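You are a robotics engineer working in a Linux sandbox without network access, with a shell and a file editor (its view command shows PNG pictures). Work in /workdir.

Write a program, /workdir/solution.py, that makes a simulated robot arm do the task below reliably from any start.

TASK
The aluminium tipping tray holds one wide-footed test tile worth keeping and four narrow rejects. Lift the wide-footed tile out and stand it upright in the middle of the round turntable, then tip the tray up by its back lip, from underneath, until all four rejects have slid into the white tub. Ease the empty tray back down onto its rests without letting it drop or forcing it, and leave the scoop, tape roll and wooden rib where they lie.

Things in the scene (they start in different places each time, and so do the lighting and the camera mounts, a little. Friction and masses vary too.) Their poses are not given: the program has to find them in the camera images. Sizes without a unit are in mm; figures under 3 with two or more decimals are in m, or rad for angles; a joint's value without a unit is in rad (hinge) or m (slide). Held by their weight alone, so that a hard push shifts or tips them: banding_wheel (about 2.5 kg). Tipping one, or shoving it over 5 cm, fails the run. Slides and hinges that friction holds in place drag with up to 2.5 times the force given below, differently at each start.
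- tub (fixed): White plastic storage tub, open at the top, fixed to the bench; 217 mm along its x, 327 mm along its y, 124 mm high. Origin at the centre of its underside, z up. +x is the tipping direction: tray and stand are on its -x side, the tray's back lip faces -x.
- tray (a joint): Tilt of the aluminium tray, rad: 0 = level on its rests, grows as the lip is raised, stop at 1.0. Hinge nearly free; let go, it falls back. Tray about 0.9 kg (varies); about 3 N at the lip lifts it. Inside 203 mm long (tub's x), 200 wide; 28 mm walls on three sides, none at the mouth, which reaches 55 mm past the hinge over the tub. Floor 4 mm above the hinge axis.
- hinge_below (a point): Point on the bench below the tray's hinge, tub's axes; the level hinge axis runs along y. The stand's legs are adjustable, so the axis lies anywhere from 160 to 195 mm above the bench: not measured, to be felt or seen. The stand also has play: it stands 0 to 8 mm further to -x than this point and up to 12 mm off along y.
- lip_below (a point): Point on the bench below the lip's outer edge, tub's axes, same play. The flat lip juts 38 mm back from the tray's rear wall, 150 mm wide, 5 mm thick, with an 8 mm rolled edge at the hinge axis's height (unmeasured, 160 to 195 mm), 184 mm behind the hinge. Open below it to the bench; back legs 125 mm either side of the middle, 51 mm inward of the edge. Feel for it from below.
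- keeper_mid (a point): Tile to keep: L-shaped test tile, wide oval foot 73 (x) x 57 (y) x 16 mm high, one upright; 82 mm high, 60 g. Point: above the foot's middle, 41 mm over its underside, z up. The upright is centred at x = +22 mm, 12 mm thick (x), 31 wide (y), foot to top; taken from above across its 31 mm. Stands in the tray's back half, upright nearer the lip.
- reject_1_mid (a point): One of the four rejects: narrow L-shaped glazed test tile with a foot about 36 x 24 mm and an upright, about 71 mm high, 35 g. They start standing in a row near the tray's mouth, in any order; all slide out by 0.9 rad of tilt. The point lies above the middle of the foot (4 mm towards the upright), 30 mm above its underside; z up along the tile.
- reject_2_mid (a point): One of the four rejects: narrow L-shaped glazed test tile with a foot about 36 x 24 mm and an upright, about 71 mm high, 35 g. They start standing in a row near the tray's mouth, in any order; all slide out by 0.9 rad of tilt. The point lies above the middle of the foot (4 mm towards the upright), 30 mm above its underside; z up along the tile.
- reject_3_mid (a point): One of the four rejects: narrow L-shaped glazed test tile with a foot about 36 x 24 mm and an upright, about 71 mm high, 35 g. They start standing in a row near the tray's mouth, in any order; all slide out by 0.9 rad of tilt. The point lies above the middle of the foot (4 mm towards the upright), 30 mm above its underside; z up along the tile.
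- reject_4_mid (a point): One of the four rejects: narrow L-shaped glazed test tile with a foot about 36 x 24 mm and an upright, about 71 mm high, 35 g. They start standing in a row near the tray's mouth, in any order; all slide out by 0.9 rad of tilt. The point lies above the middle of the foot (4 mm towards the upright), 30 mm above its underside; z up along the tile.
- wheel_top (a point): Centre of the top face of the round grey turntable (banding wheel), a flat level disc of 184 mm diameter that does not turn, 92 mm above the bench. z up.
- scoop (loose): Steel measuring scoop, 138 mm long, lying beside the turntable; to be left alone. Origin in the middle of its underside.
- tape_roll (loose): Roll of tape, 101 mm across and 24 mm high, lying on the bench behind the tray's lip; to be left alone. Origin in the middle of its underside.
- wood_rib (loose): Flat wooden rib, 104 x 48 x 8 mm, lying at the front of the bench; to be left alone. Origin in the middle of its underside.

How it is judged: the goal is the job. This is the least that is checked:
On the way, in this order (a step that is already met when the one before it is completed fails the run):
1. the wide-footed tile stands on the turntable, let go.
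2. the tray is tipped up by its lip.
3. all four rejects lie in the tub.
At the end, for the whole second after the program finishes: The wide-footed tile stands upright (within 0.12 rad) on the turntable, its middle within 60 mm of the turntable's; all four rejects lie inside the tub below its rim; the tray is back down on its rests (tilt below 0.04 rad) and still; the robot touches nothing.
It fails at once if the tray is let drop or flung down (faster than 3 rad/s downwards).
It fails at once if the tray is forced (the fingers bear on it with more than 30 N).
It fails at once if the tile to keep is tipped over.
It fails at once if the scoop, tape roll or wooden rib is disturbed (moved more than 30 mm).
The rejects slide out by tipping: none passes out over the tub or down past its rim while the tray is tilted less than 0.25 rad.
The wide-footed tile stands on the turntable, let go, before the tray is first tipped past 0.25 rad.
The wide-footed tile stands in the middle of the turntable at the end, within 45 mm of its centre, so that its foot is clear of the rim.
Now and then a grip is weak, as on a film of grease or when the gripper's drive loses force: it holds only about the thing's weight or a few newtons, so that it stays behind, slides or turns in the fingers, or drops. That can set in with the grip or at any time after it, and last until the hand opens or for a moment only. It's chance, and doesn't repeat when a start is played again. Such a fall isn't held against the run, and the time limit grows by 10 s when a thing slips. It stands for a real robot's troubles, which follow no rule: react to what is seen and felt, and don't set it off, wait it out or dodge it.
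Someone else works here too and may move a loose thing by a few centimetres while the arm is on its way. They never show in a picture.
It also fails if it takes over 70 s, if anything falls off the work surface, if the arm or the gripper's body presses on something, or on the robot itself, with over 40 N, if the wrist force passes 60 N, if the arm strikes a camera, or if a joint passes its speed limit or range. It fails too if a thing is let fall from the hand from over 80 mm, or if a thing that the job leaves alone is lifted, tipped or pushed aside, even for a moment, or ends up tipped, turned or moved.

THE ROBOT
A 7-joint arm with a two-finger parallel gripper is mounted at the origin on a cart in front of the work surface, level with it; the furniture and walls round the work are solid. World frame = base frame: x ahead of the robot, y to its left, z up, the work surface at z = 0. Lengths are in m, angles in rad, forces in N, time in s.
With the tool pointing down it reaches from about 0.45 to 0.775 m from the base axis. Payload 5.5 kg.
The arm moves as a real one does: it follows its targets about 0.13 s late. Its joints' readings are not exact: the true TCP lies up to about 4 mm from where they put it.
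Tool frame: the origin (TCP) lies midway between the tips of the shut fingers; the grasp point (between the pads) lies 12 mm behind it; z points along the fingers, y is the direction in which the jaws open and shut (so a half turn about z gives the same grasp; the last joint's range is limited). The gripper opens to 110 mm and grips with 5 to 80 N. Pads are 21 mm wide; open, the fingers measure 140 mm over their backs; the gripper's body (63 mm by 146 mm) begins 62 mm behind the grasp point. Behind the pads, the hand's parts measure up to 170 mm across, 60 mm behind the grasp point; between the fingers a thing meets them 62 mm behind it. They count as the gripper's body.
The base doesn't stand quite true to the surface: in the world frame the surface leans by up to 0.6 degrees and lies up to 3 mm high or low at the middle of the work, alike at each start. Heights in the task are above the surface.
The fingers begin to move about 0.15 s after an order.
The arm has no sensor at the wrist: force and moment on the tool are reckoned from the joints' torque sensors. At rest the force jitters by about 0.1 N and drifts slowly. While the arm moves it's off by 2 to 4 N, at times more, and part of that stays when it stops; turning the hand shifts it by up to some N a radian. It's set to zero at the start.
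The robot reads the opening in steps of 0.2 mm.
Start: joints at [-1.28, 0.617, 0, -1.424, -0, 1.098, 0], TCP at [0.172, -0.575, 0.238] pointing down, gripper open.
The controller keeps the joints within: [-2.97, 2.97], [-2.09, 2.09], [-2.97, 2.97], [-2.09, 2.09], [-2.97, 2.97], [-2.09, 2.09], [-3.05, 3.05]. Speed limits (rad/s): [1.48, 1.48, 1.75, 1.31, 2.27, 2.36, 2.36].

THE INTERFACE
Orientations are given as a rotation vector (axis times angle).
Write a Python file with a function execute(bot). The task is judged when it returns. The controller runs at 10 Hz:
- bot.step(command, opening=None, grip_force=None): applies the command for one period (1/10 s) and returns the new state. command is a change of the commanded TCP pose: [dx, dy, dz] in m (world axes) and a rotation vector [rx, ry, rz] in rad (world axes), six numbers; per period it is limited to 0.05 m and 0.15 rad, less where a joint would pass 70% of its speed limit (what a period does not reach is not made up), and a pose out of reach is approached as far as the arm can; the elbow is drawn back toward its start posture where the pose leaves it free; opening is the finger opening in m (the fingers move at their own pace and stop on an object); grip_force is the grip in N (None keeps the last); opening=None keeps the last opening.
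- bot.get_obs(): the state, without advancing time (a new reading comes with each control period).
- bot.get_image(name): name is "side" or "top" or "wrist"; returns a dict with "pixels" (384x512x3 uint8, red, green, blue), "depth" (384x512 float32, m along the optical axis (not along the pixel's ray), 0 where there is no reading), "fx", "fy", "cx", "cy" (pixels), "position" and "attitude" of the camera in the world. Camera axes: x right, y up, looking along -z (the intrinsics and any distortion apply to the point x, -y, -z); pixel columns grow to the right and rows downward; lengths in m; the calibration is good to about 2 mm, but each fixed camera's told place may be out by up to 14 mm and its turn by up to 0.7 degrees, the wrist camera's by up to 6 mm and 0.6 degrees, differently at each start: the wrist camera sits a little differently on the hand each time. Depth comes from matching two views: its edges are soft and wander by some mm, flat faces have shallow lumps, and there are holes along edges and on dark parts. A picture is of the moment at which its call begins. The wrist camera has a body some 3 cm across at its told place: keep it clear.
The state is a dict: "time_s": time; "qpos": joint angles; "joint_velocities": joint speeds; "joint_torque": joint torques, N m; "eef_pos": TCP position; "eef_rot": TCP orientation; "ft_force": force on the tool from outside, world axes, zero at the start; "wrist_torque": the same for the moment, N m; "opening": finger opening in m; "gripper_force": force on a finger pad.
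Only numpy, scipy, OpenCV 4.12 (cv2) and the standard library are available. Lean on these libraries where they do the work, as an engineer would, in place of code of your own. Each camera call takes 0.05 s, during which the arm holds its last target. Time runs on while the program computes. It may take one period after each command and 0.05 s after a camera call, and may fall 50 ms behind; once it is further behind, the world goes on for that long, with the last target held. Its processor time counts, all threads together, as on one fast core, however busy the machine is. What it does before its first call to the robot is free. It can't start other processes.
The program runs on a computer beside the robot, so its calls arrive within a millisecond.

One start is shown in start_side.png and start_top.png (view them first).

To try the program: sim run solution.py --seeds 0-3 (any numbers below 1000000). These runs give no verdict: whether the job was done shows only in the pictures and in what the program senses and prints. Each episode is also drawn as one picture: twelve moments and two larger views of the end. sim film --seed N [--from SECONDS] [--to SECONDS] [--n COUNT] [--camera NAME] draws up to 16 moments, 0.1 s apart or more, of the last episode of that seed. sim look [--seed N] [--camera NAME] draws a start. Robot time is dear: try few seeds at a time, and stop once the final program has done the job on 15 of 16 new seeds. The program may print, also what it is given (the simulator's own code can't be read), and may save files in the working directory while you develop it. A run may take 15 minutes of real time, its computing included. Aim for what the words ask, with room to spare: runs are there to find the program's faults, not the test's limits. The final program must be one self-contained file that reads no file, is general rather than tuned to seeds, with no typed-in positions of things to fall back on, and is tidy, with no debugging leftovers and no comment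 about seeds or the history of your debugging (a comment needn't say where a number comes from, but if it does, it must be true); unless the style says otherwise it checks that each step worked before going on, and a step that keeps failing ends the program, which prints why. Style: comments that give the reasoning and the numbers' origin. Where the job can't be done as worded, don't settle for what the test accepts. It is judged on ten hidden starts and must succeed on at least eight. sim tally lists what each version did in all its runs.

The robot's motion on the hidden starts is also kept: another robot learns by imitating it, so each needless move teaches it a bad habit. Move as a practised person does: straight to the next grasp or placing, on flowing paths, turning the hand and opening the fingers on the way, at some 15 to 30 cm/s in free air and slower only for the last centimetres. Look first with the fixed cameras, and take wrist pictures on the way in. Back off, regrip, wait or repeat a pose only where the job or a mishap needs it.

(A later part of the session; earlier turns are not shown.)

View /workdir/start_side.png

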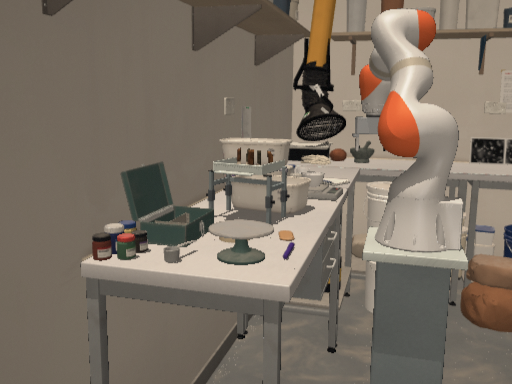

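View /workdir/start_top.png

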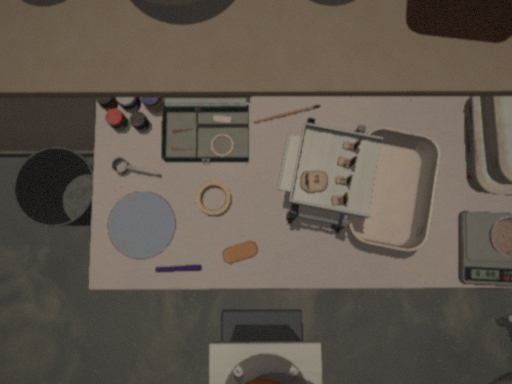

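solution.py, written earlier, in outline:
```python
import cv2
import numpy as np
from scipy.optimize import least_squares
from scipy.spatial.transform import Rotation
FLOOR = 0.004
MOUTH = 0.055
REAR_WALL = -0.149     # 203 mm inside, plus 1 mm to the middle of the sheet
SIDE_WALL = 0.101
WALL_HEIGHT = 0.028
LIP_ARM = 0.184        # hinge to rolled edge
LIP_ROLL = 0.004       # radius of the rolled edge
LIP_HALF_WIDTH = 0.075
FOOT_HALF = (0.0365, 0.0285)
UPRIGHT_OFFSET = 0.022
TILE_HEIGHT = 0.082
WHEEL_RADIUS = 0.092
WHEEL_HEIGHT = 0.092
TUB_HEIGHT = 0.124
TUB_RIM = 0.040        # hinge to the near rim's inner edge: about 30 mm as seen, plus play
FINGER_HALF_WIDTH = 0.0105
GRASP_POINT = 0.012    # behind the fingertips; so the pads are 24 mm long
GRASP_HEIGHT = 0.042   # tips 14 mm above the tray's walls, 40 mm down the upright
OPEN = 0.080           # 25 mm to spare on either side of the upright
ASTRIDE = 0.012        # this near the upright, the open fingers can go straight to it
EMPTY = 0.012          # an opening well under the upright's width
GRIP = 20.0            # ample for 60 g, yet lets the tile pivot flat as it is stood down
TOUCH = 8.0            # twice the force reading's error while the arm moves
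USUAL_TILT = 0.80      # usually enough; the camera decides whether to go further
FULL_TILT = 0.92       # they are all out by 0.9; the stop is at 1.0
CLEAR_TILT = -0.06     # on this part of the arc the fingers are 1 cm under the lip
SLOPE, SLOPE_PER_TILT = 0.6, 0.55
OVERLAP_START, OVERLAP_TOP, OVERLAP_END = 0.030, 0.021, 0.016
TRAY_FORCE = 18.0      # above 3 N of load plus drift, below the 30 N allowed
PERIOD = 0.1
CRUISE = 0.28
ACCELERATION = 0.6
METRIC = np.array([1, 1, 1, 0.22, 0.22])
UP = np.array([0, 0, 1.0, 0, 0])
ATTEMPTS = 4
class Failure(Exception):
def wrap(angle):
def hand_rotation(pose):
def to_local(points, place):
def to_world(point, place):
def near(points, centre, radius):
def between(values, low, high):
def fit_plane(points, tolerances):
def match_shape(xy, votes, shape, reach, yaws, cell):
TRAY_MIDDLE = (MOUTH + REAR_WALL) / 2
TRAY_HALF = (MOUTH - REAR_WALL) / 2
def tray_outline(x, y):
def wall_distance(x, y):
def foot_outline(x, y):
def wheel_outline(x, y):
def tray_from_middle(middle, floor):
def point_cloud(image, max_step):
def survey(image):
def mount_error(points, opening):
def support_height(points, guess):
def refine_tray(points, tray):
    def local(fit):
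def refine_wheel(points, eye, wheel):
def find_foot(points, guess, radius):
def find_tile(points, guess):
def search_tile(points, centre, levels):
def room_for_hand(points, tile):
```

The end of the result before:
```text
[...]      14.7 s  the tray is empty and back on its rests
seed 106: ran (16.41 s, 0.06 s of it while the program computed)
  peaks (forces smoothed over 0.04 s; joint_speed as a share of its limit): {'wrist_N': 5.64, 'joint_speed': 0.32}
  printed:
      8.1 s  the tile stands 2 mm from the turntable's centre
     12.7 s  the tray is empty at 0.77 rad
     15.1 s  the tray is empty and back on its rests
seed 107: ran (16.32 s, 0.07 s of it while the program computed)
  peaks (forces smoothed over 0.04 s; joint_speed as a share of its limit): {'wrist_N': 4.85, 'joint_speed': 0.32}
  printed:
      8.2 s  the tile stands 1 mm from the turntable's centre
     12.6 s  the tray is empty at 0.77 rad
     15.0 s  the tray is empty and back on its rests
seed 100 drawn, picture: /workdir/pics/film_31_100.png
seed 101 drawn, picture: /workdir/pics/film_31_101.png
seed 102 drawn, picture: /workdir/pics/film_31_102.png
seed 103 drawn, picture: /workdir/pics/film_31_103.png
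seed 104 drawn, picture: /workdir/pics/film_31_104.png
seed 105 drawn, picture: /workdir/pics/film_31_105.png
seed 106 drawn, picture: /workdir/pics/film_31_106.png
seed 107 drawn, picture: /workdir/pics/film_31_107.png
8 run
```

```bash
cd /workdir; cat > ends.py <<'E'
import cv2,numpy as np,sys
f=sys.argv[1:];o=[]
for p in f:
    i=cv2.imread(p);a=cv2.resize(i[675+90:675+350,600+90:600+540],None,fx=1.3,fy=1.3);cv2.putText(a,p[-7:-4],(5,25),0,.8,(0,0,255),2)
    o.append(np.hstack([a,cv2.resize(i[450+60:675,900+40:900+190],(a.shape[0]*150//165,a.shape[0]))]))
cv2.imwrite('m.png',np.vstack([np.hstack(o[i:i+2]) for i in range(0,len(o),2)]))
E
python3 ends.py pics/film_31_10?.png
```

View /workdir/m.png

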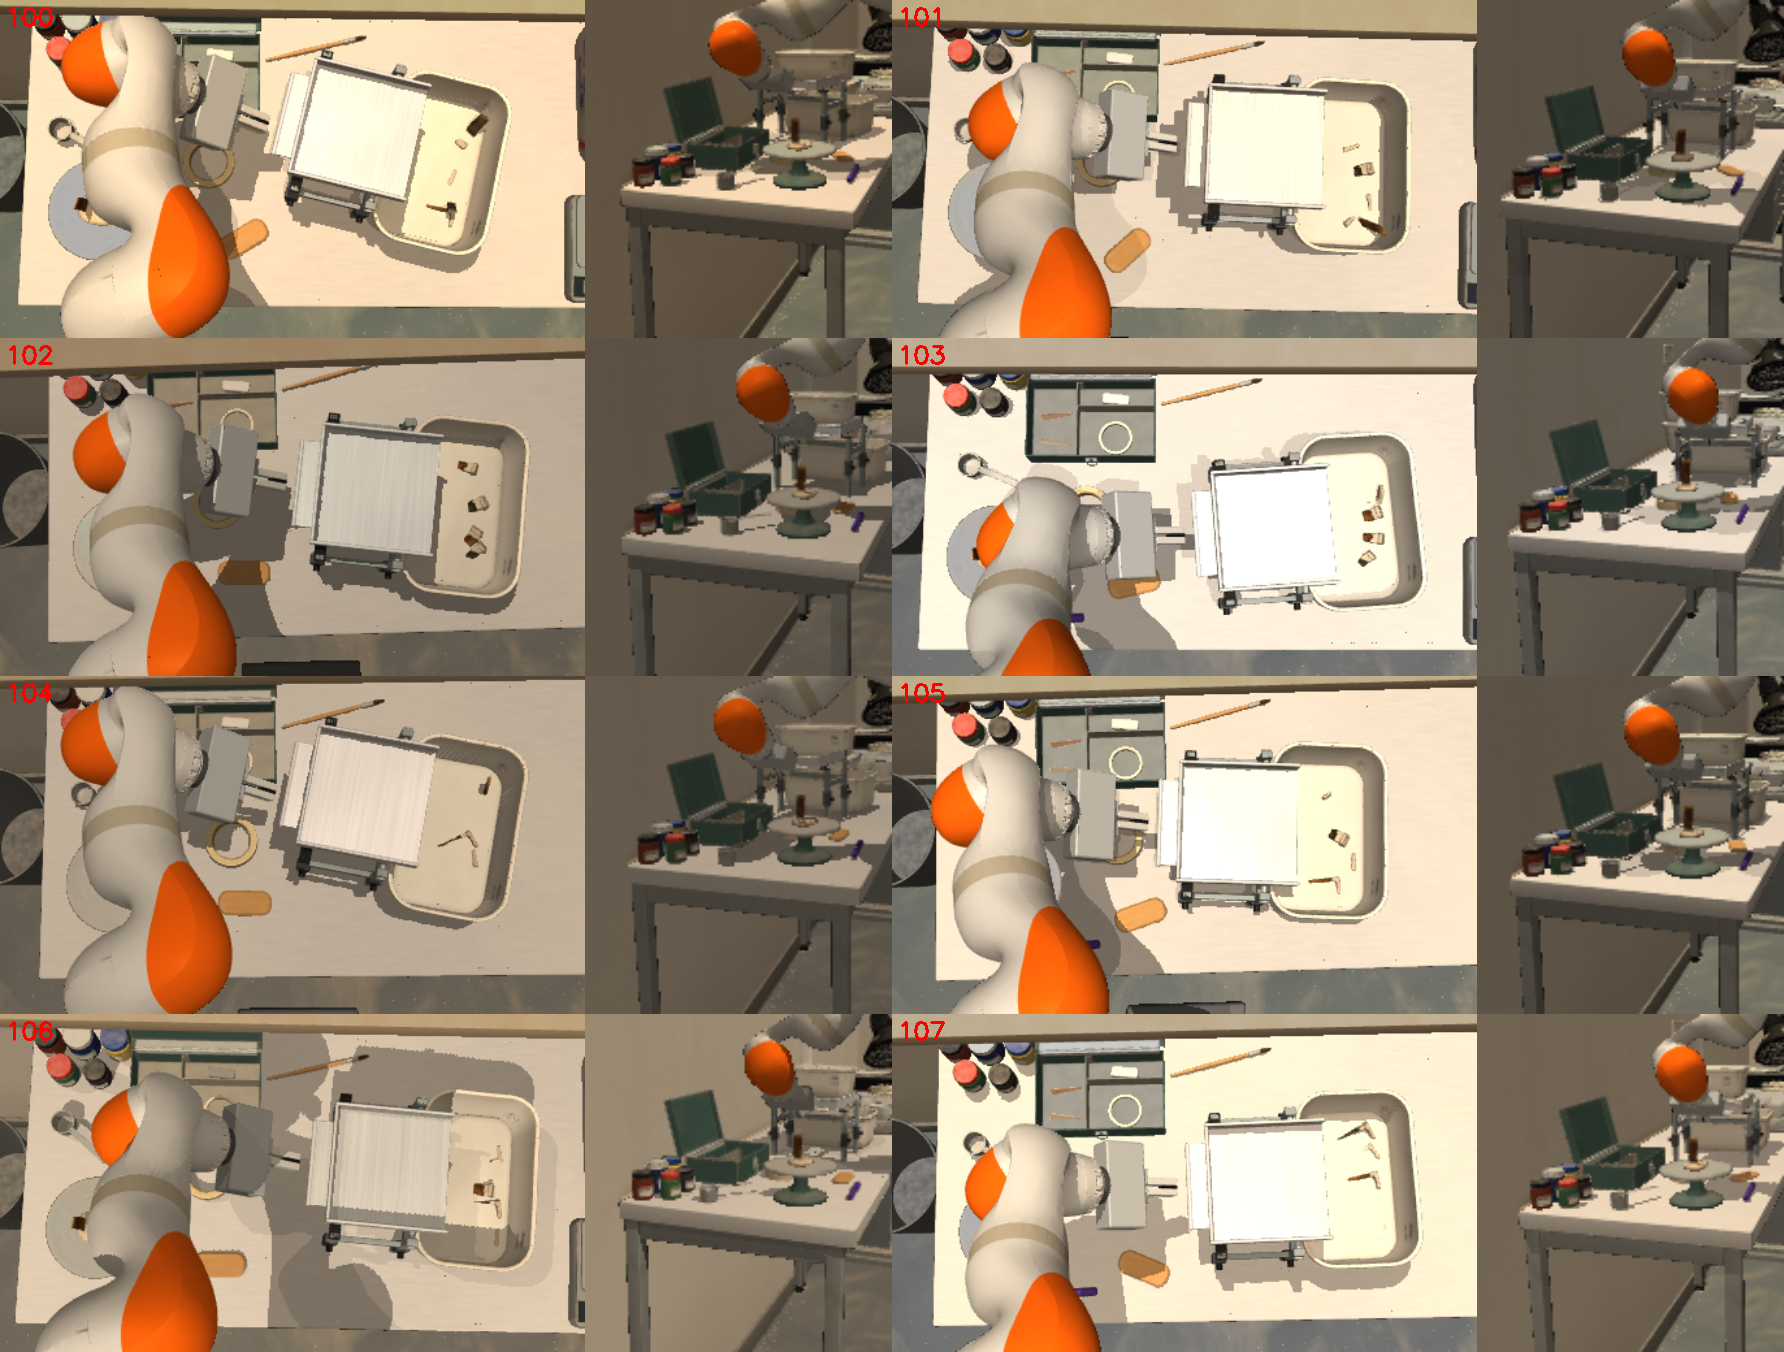

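```bash
cd /workdir; sim film --seed 104 --from 12.0 --to 13.1 --n 8 --camera wrist; sim film --seed 107 --from 11.7 --to 12.8 --n 8 --camera wrist; python3 -c "
import cv2,numpy as np,glob
cv2.imwrite('m2.png',np.vstack([cv2.imread(glob.glob(f'pics/part_*_{s}.png')[0]) for s in(104,107)]))"; sim run solution.py --seeds 108-115; python3 ends.py $(ls pics/film_*_10[89].png pics/film_*_11[0-5].png)
```

View /workdir/m2.png

View /workdir/m.png

```text
picture: /workdir/pics/part_2_104.png
picture: /workdir/pics/part_3_107.png
seed 108: ran (16.32 s, 0.07 s of it while the program computed)
  peaks (forces smoothed over 0.04 s; joint_speed as a share of its limit): {'wrist_N': 4.52, 'joint_speed': 0.35}
  printed:
      8.2 s  the tile stands 1 mm from the turntable's centre
     12.6 s  the tray is empty at 0.78 rad
     15.0 s  the tray is empty and back on its rests
seed 109: ran (16.21 s, 0.06 s of it while the program computed)
  peaks (forces smoothed over 0.04 s; joint_speed as a share of its limit): {'wrist_N': 4.54, 'joint_speed': 0.38}
  printed:
      8.1 s  the tile stands 2 mm from the turntable's centre
     12.5 s  the tray is empty at 0.78 rad
     14.9 s  the tray is empty and back on its rests
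seed 110: ran (16.21 s, 0.06 s of it while the program computed)
  peaks (forces smoothed over 0.04 s; joint_speed as a share of its limit): {'wrist_N': 4.61, 'joint_speed': 0.32}
  printed:
      8.1 s  the tile stands 0 mm from the turntable's centre
     12.5 s  the tray is empty at 0.76 rad
     14.9 s  the tray is empty and back on its rests
seed 111: ran (16.12 s, 0.07 s of it while the program computed)
  peaks (forces smoothed over 0.04 s; joint_speed as a share of its limit): {'wrist_N': 5.13, 'joint_speed': 0.34}
  printed:
      7.9 s  the tile stands 1 mm from the turntable's centre
     12.4 s  the tray is empty at 0.77 rad
     14.8 s  the tray is empty and back on its rests
seed 112: ran (16.41 s, 0.06 s of it while the program computed)
  peaks (forces smoothed over 0.04 s; joint_speed as a share of its limit): {'wrist_N': 5.81, 'joint_speed': 0.39}
  printed:
      8.4 s  the tile stands 3 mm from the turntable's centre
     12.7 s  the tray is empty at 0.77 rad
     15.1 s  the tray is empty and back on its rests
seed 113: ran (16.4 s, 0.05 s of it while the program computed)
  peaks (forces smoothed over 0.04 s; joint_speed as a share of its limit): {'wrist_N': 4.63, 'joint_speed': 0.31}
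  printed:
      8.2 s  the tile stands 2 mm from the turntable's centre
     12.7 s  the tray is empty at 0.78 rad
     15.1 s  the tray is empty and back on its rests
seed 114: ran (16.22 s, 0.07 s of it while the program computed)
  peaks (forces smoothed over 0.04 s; joint_speed as a share of its limit): {'wrist_N': 4.59, 'joint_speed': 0.33}
  printed:
      8.0 s  the tile stands 2 mm from the turntable's centre
     12.5 s  the tray is empty at 0.77 rad
     14.9 s  the tray is empty and back on its rests
seed 115: ran (16.01 s, 0.06 s of it while the program computed)
  peaks (forces smoothed over 0.04 s; joint_speed as a share of its limit): {'wrist_N': 4.61, 'joint_speed': 0.33}
  printed:
      8.0 s  the tile stands 0 mm from the turntable's centre
     12.3 s  the tray is empty at 0.78 rad
     14.7 s  the tray is empty and back on its rests
seed 108 drawn, picture: /workdir/pics/film_39_108.png
seed 109 drawn, picture: /workdir/pics/film_39_109.png
seed 110 drawn, picture: /workdir/pics/film_39_110.png
seed 111 drawn, picture: /workdir/pics/film_39_111.png
seed 112 drawn, picture: /workdir/pics/film_39_112.png
seed 113 drawn, picture: /workdir/pics/film_39_113.png
seed 114 drawn, picture: /workdir/pics/film_39_114.png
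seed 115 drawn, picture: /workdir/pics/film_39_115.png
8 run
```

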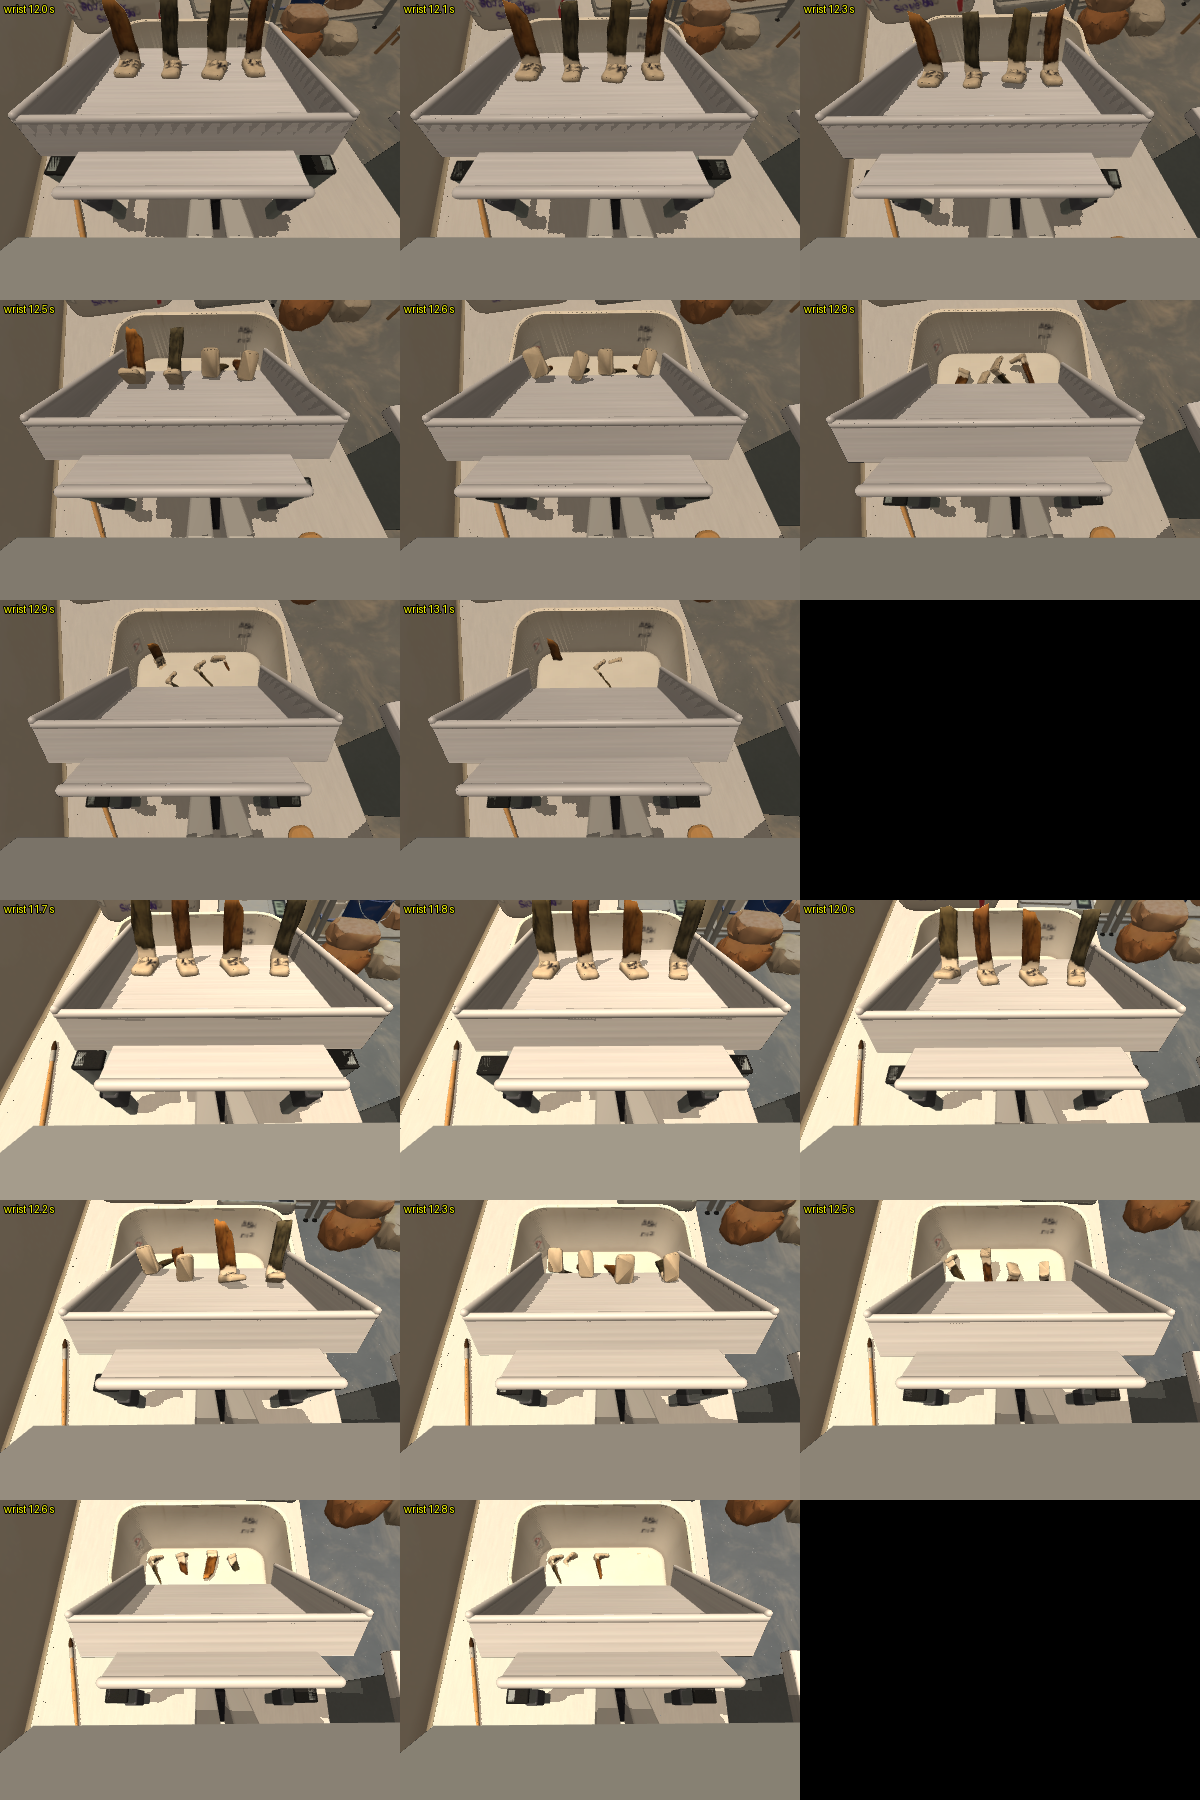

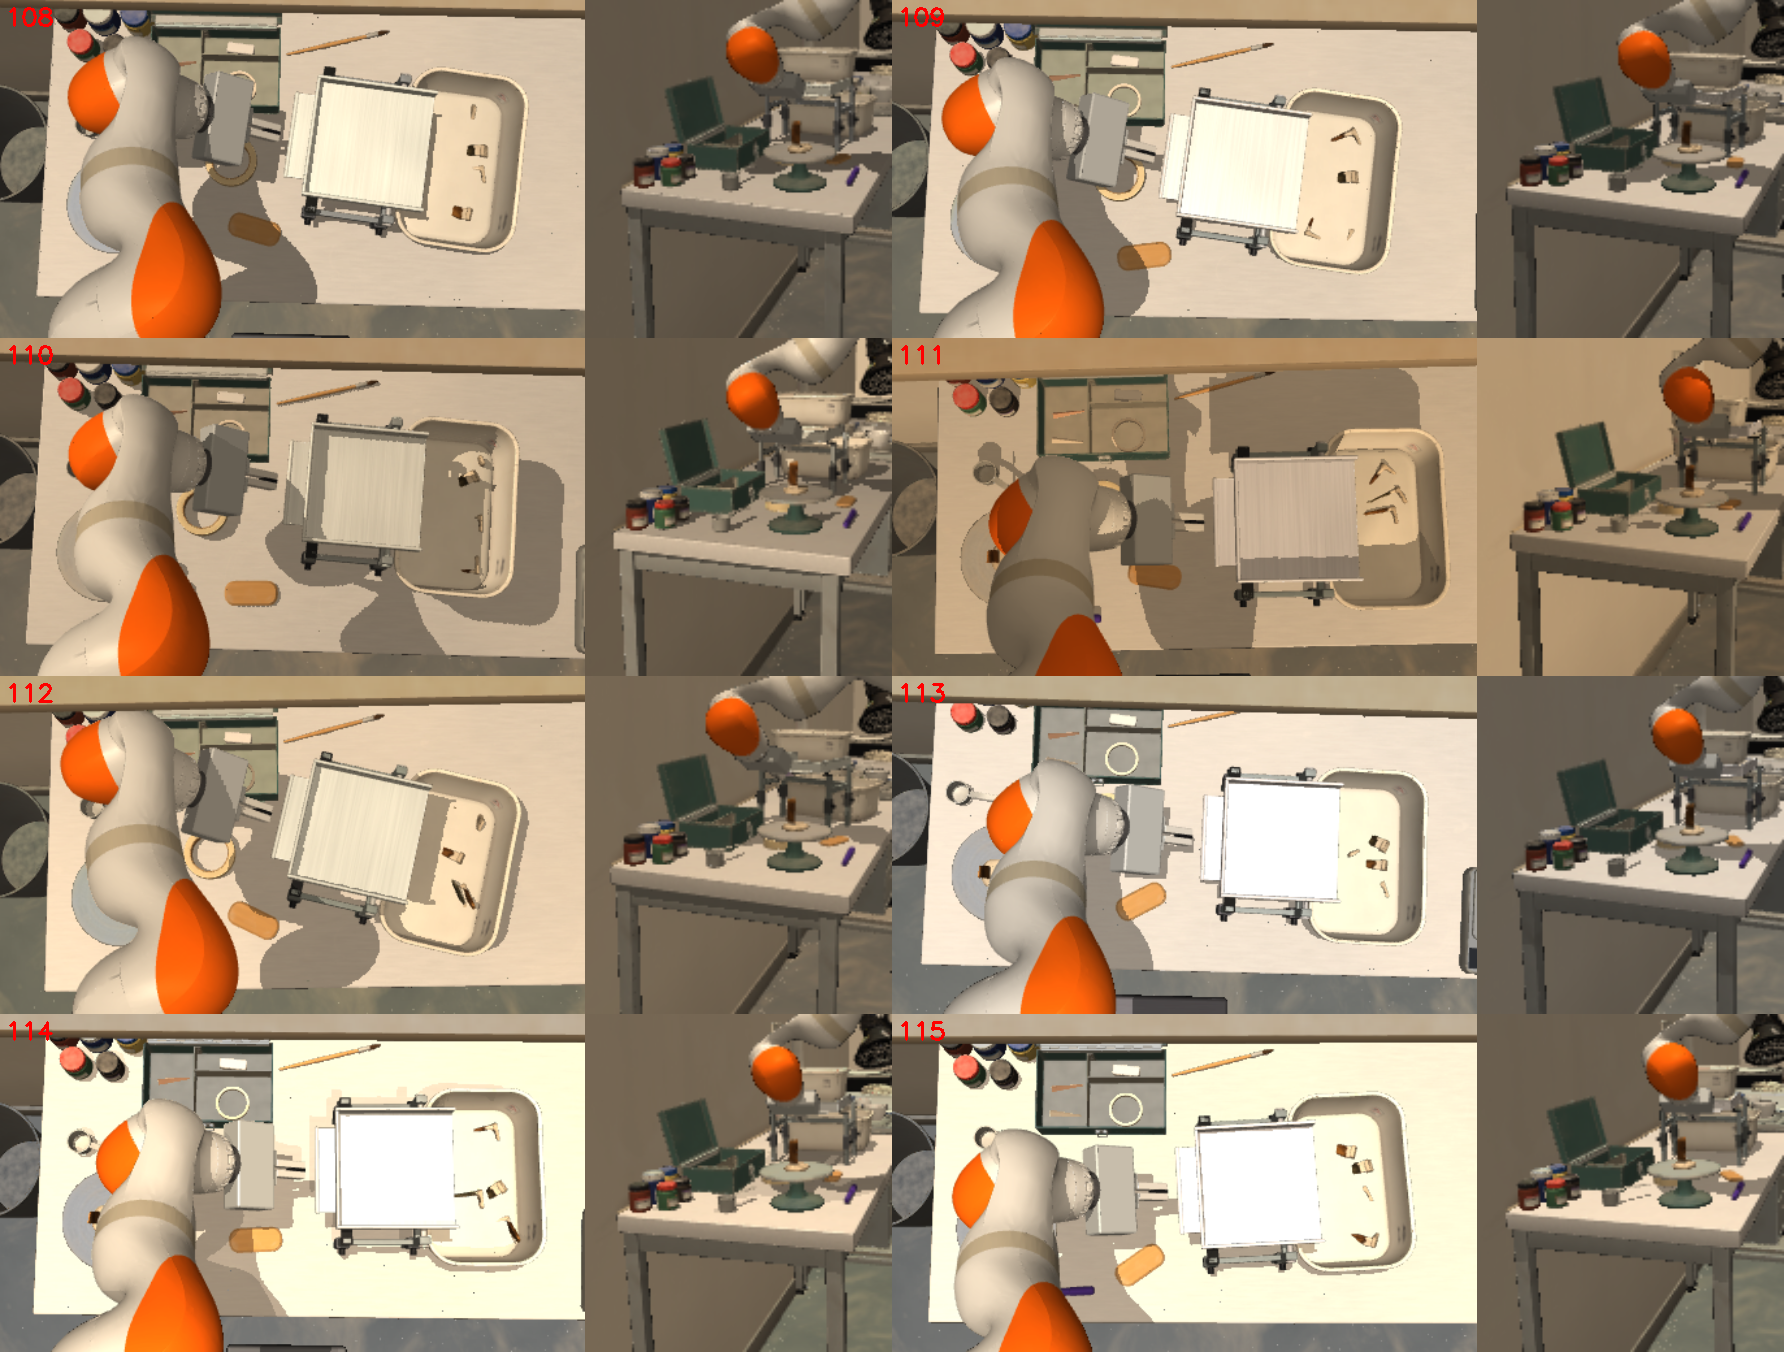

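```bash
cd /workdir; sim film --seed 111 --from 12.1 --to 12.6 --n 6 --camera wrist; cp pics/part_*_111.png m2.png; python3 -W error -c "
from solution import *
np.set_printoptions(precision=4,suppress=True)
r=np.array([.6,0,.22,-1.6,0])
for off,d in((0,.004),(0,.026),(.03,.06)):
    s=r+d*UP;s[1]+=off
    p,l=plan(s,[(r+d*UP,.12,d/3),(r,.07,0)]);print(len(p),np.isfinite(p).all(),p[-1]-r,np.linalg.norm(np.diff(np.vstack([s,p]),axis=0),axis=1).max())
"; sim tally; grep -n -i "seed\|pickle\|open(" solution.py; sed -n '/^def point_cloud/,/^def mount_error/p' solution.py | head -5
```

View /workdir/m2.png

```text
picture: /workdir/pics/part_4_111.png
2 True [0. 0. 0. 0. 0.] 0.0020000000000000018
5 True [0. 0. 0. 0. 0.] 0.006904390647184178
12 True [0. 0. 0. 0. 0.] 0.010597512019768182
version 1, dump.py: 6 runs, on seeds 0-5; peak wrist force 0 N, highest fall 0 mm, largest shift of a thing to be left alone 0 mm
version 2, ex.py: 2 runs, on seeds 0-1; peak wrist force 5 N, highest fall 0 mm, largest shift of a thing to be left alone 0 mm
version 3, dev.py: 2 runs, on seeds 0-1; peak wrist force 12 N, highest fall 112 mm, largest shift of a thing to be left alone 0 mm
version 4, dev.py: 6 runs, on seeds 2-7; peak wrist force 62 N, highest fall 123 mm, largest shift of a thing to be left alone 0 mm
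version 5, dev.py: 1 runs, on seeds 7; peak wrist force 8 N, highest fall 57 mm, largest shift of a thing to be left alone 0 mm
version 6, dev.py: 4 runs, on seeds 0-3; peak wrist force 60 N, highest fall 108 mm, largest shift of a thing to be left alone 0 mm
version 7, dev.py: 2 runs, on seeds 0,3; peak wrist force 5 N, highest fall 104 mm, largest shift of a thing to be left alone 0 mm
version 8, solution.py as it stands: 16 runs, on seeds 100-115; peak wrist force 6 N, highest fall 112 mm, largest shift of a thing to be left alone 0 mm
def point_cloud(image, max_step):
    """World points of a picture, without those smeared across depth edges."""
    depth = image["depth"]
    step = cv2.morphologyEx(depth, cv2.MORPH_GRADIENT, np.ones((3, 3), np.uint8))
    rows, columns = np.nonzero((depth > 0) & (step < max_step))
```

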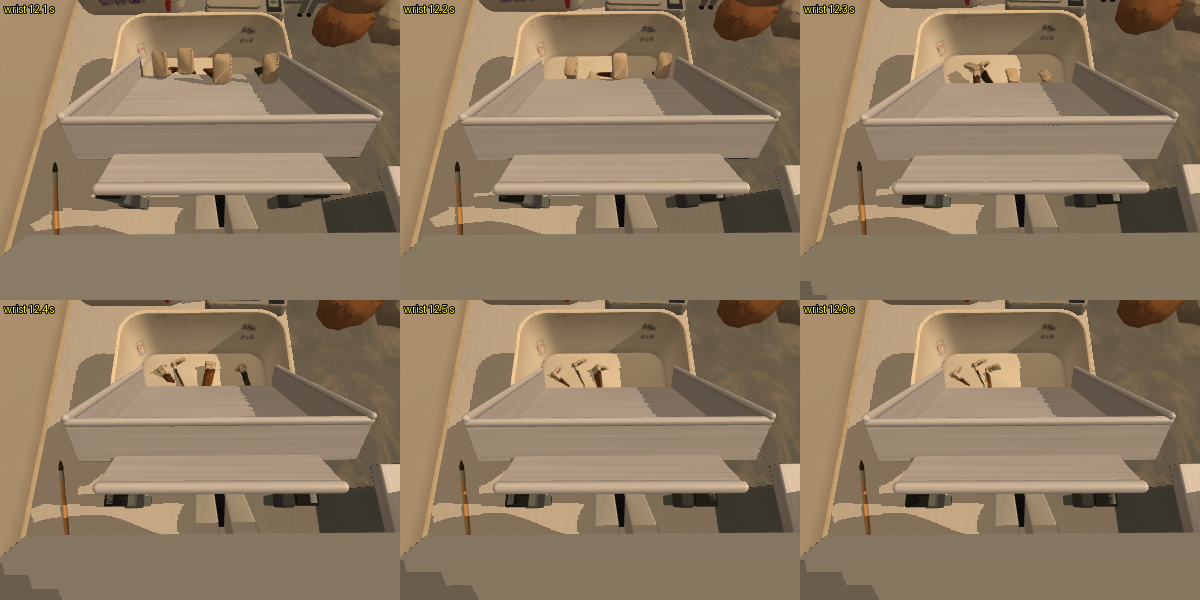

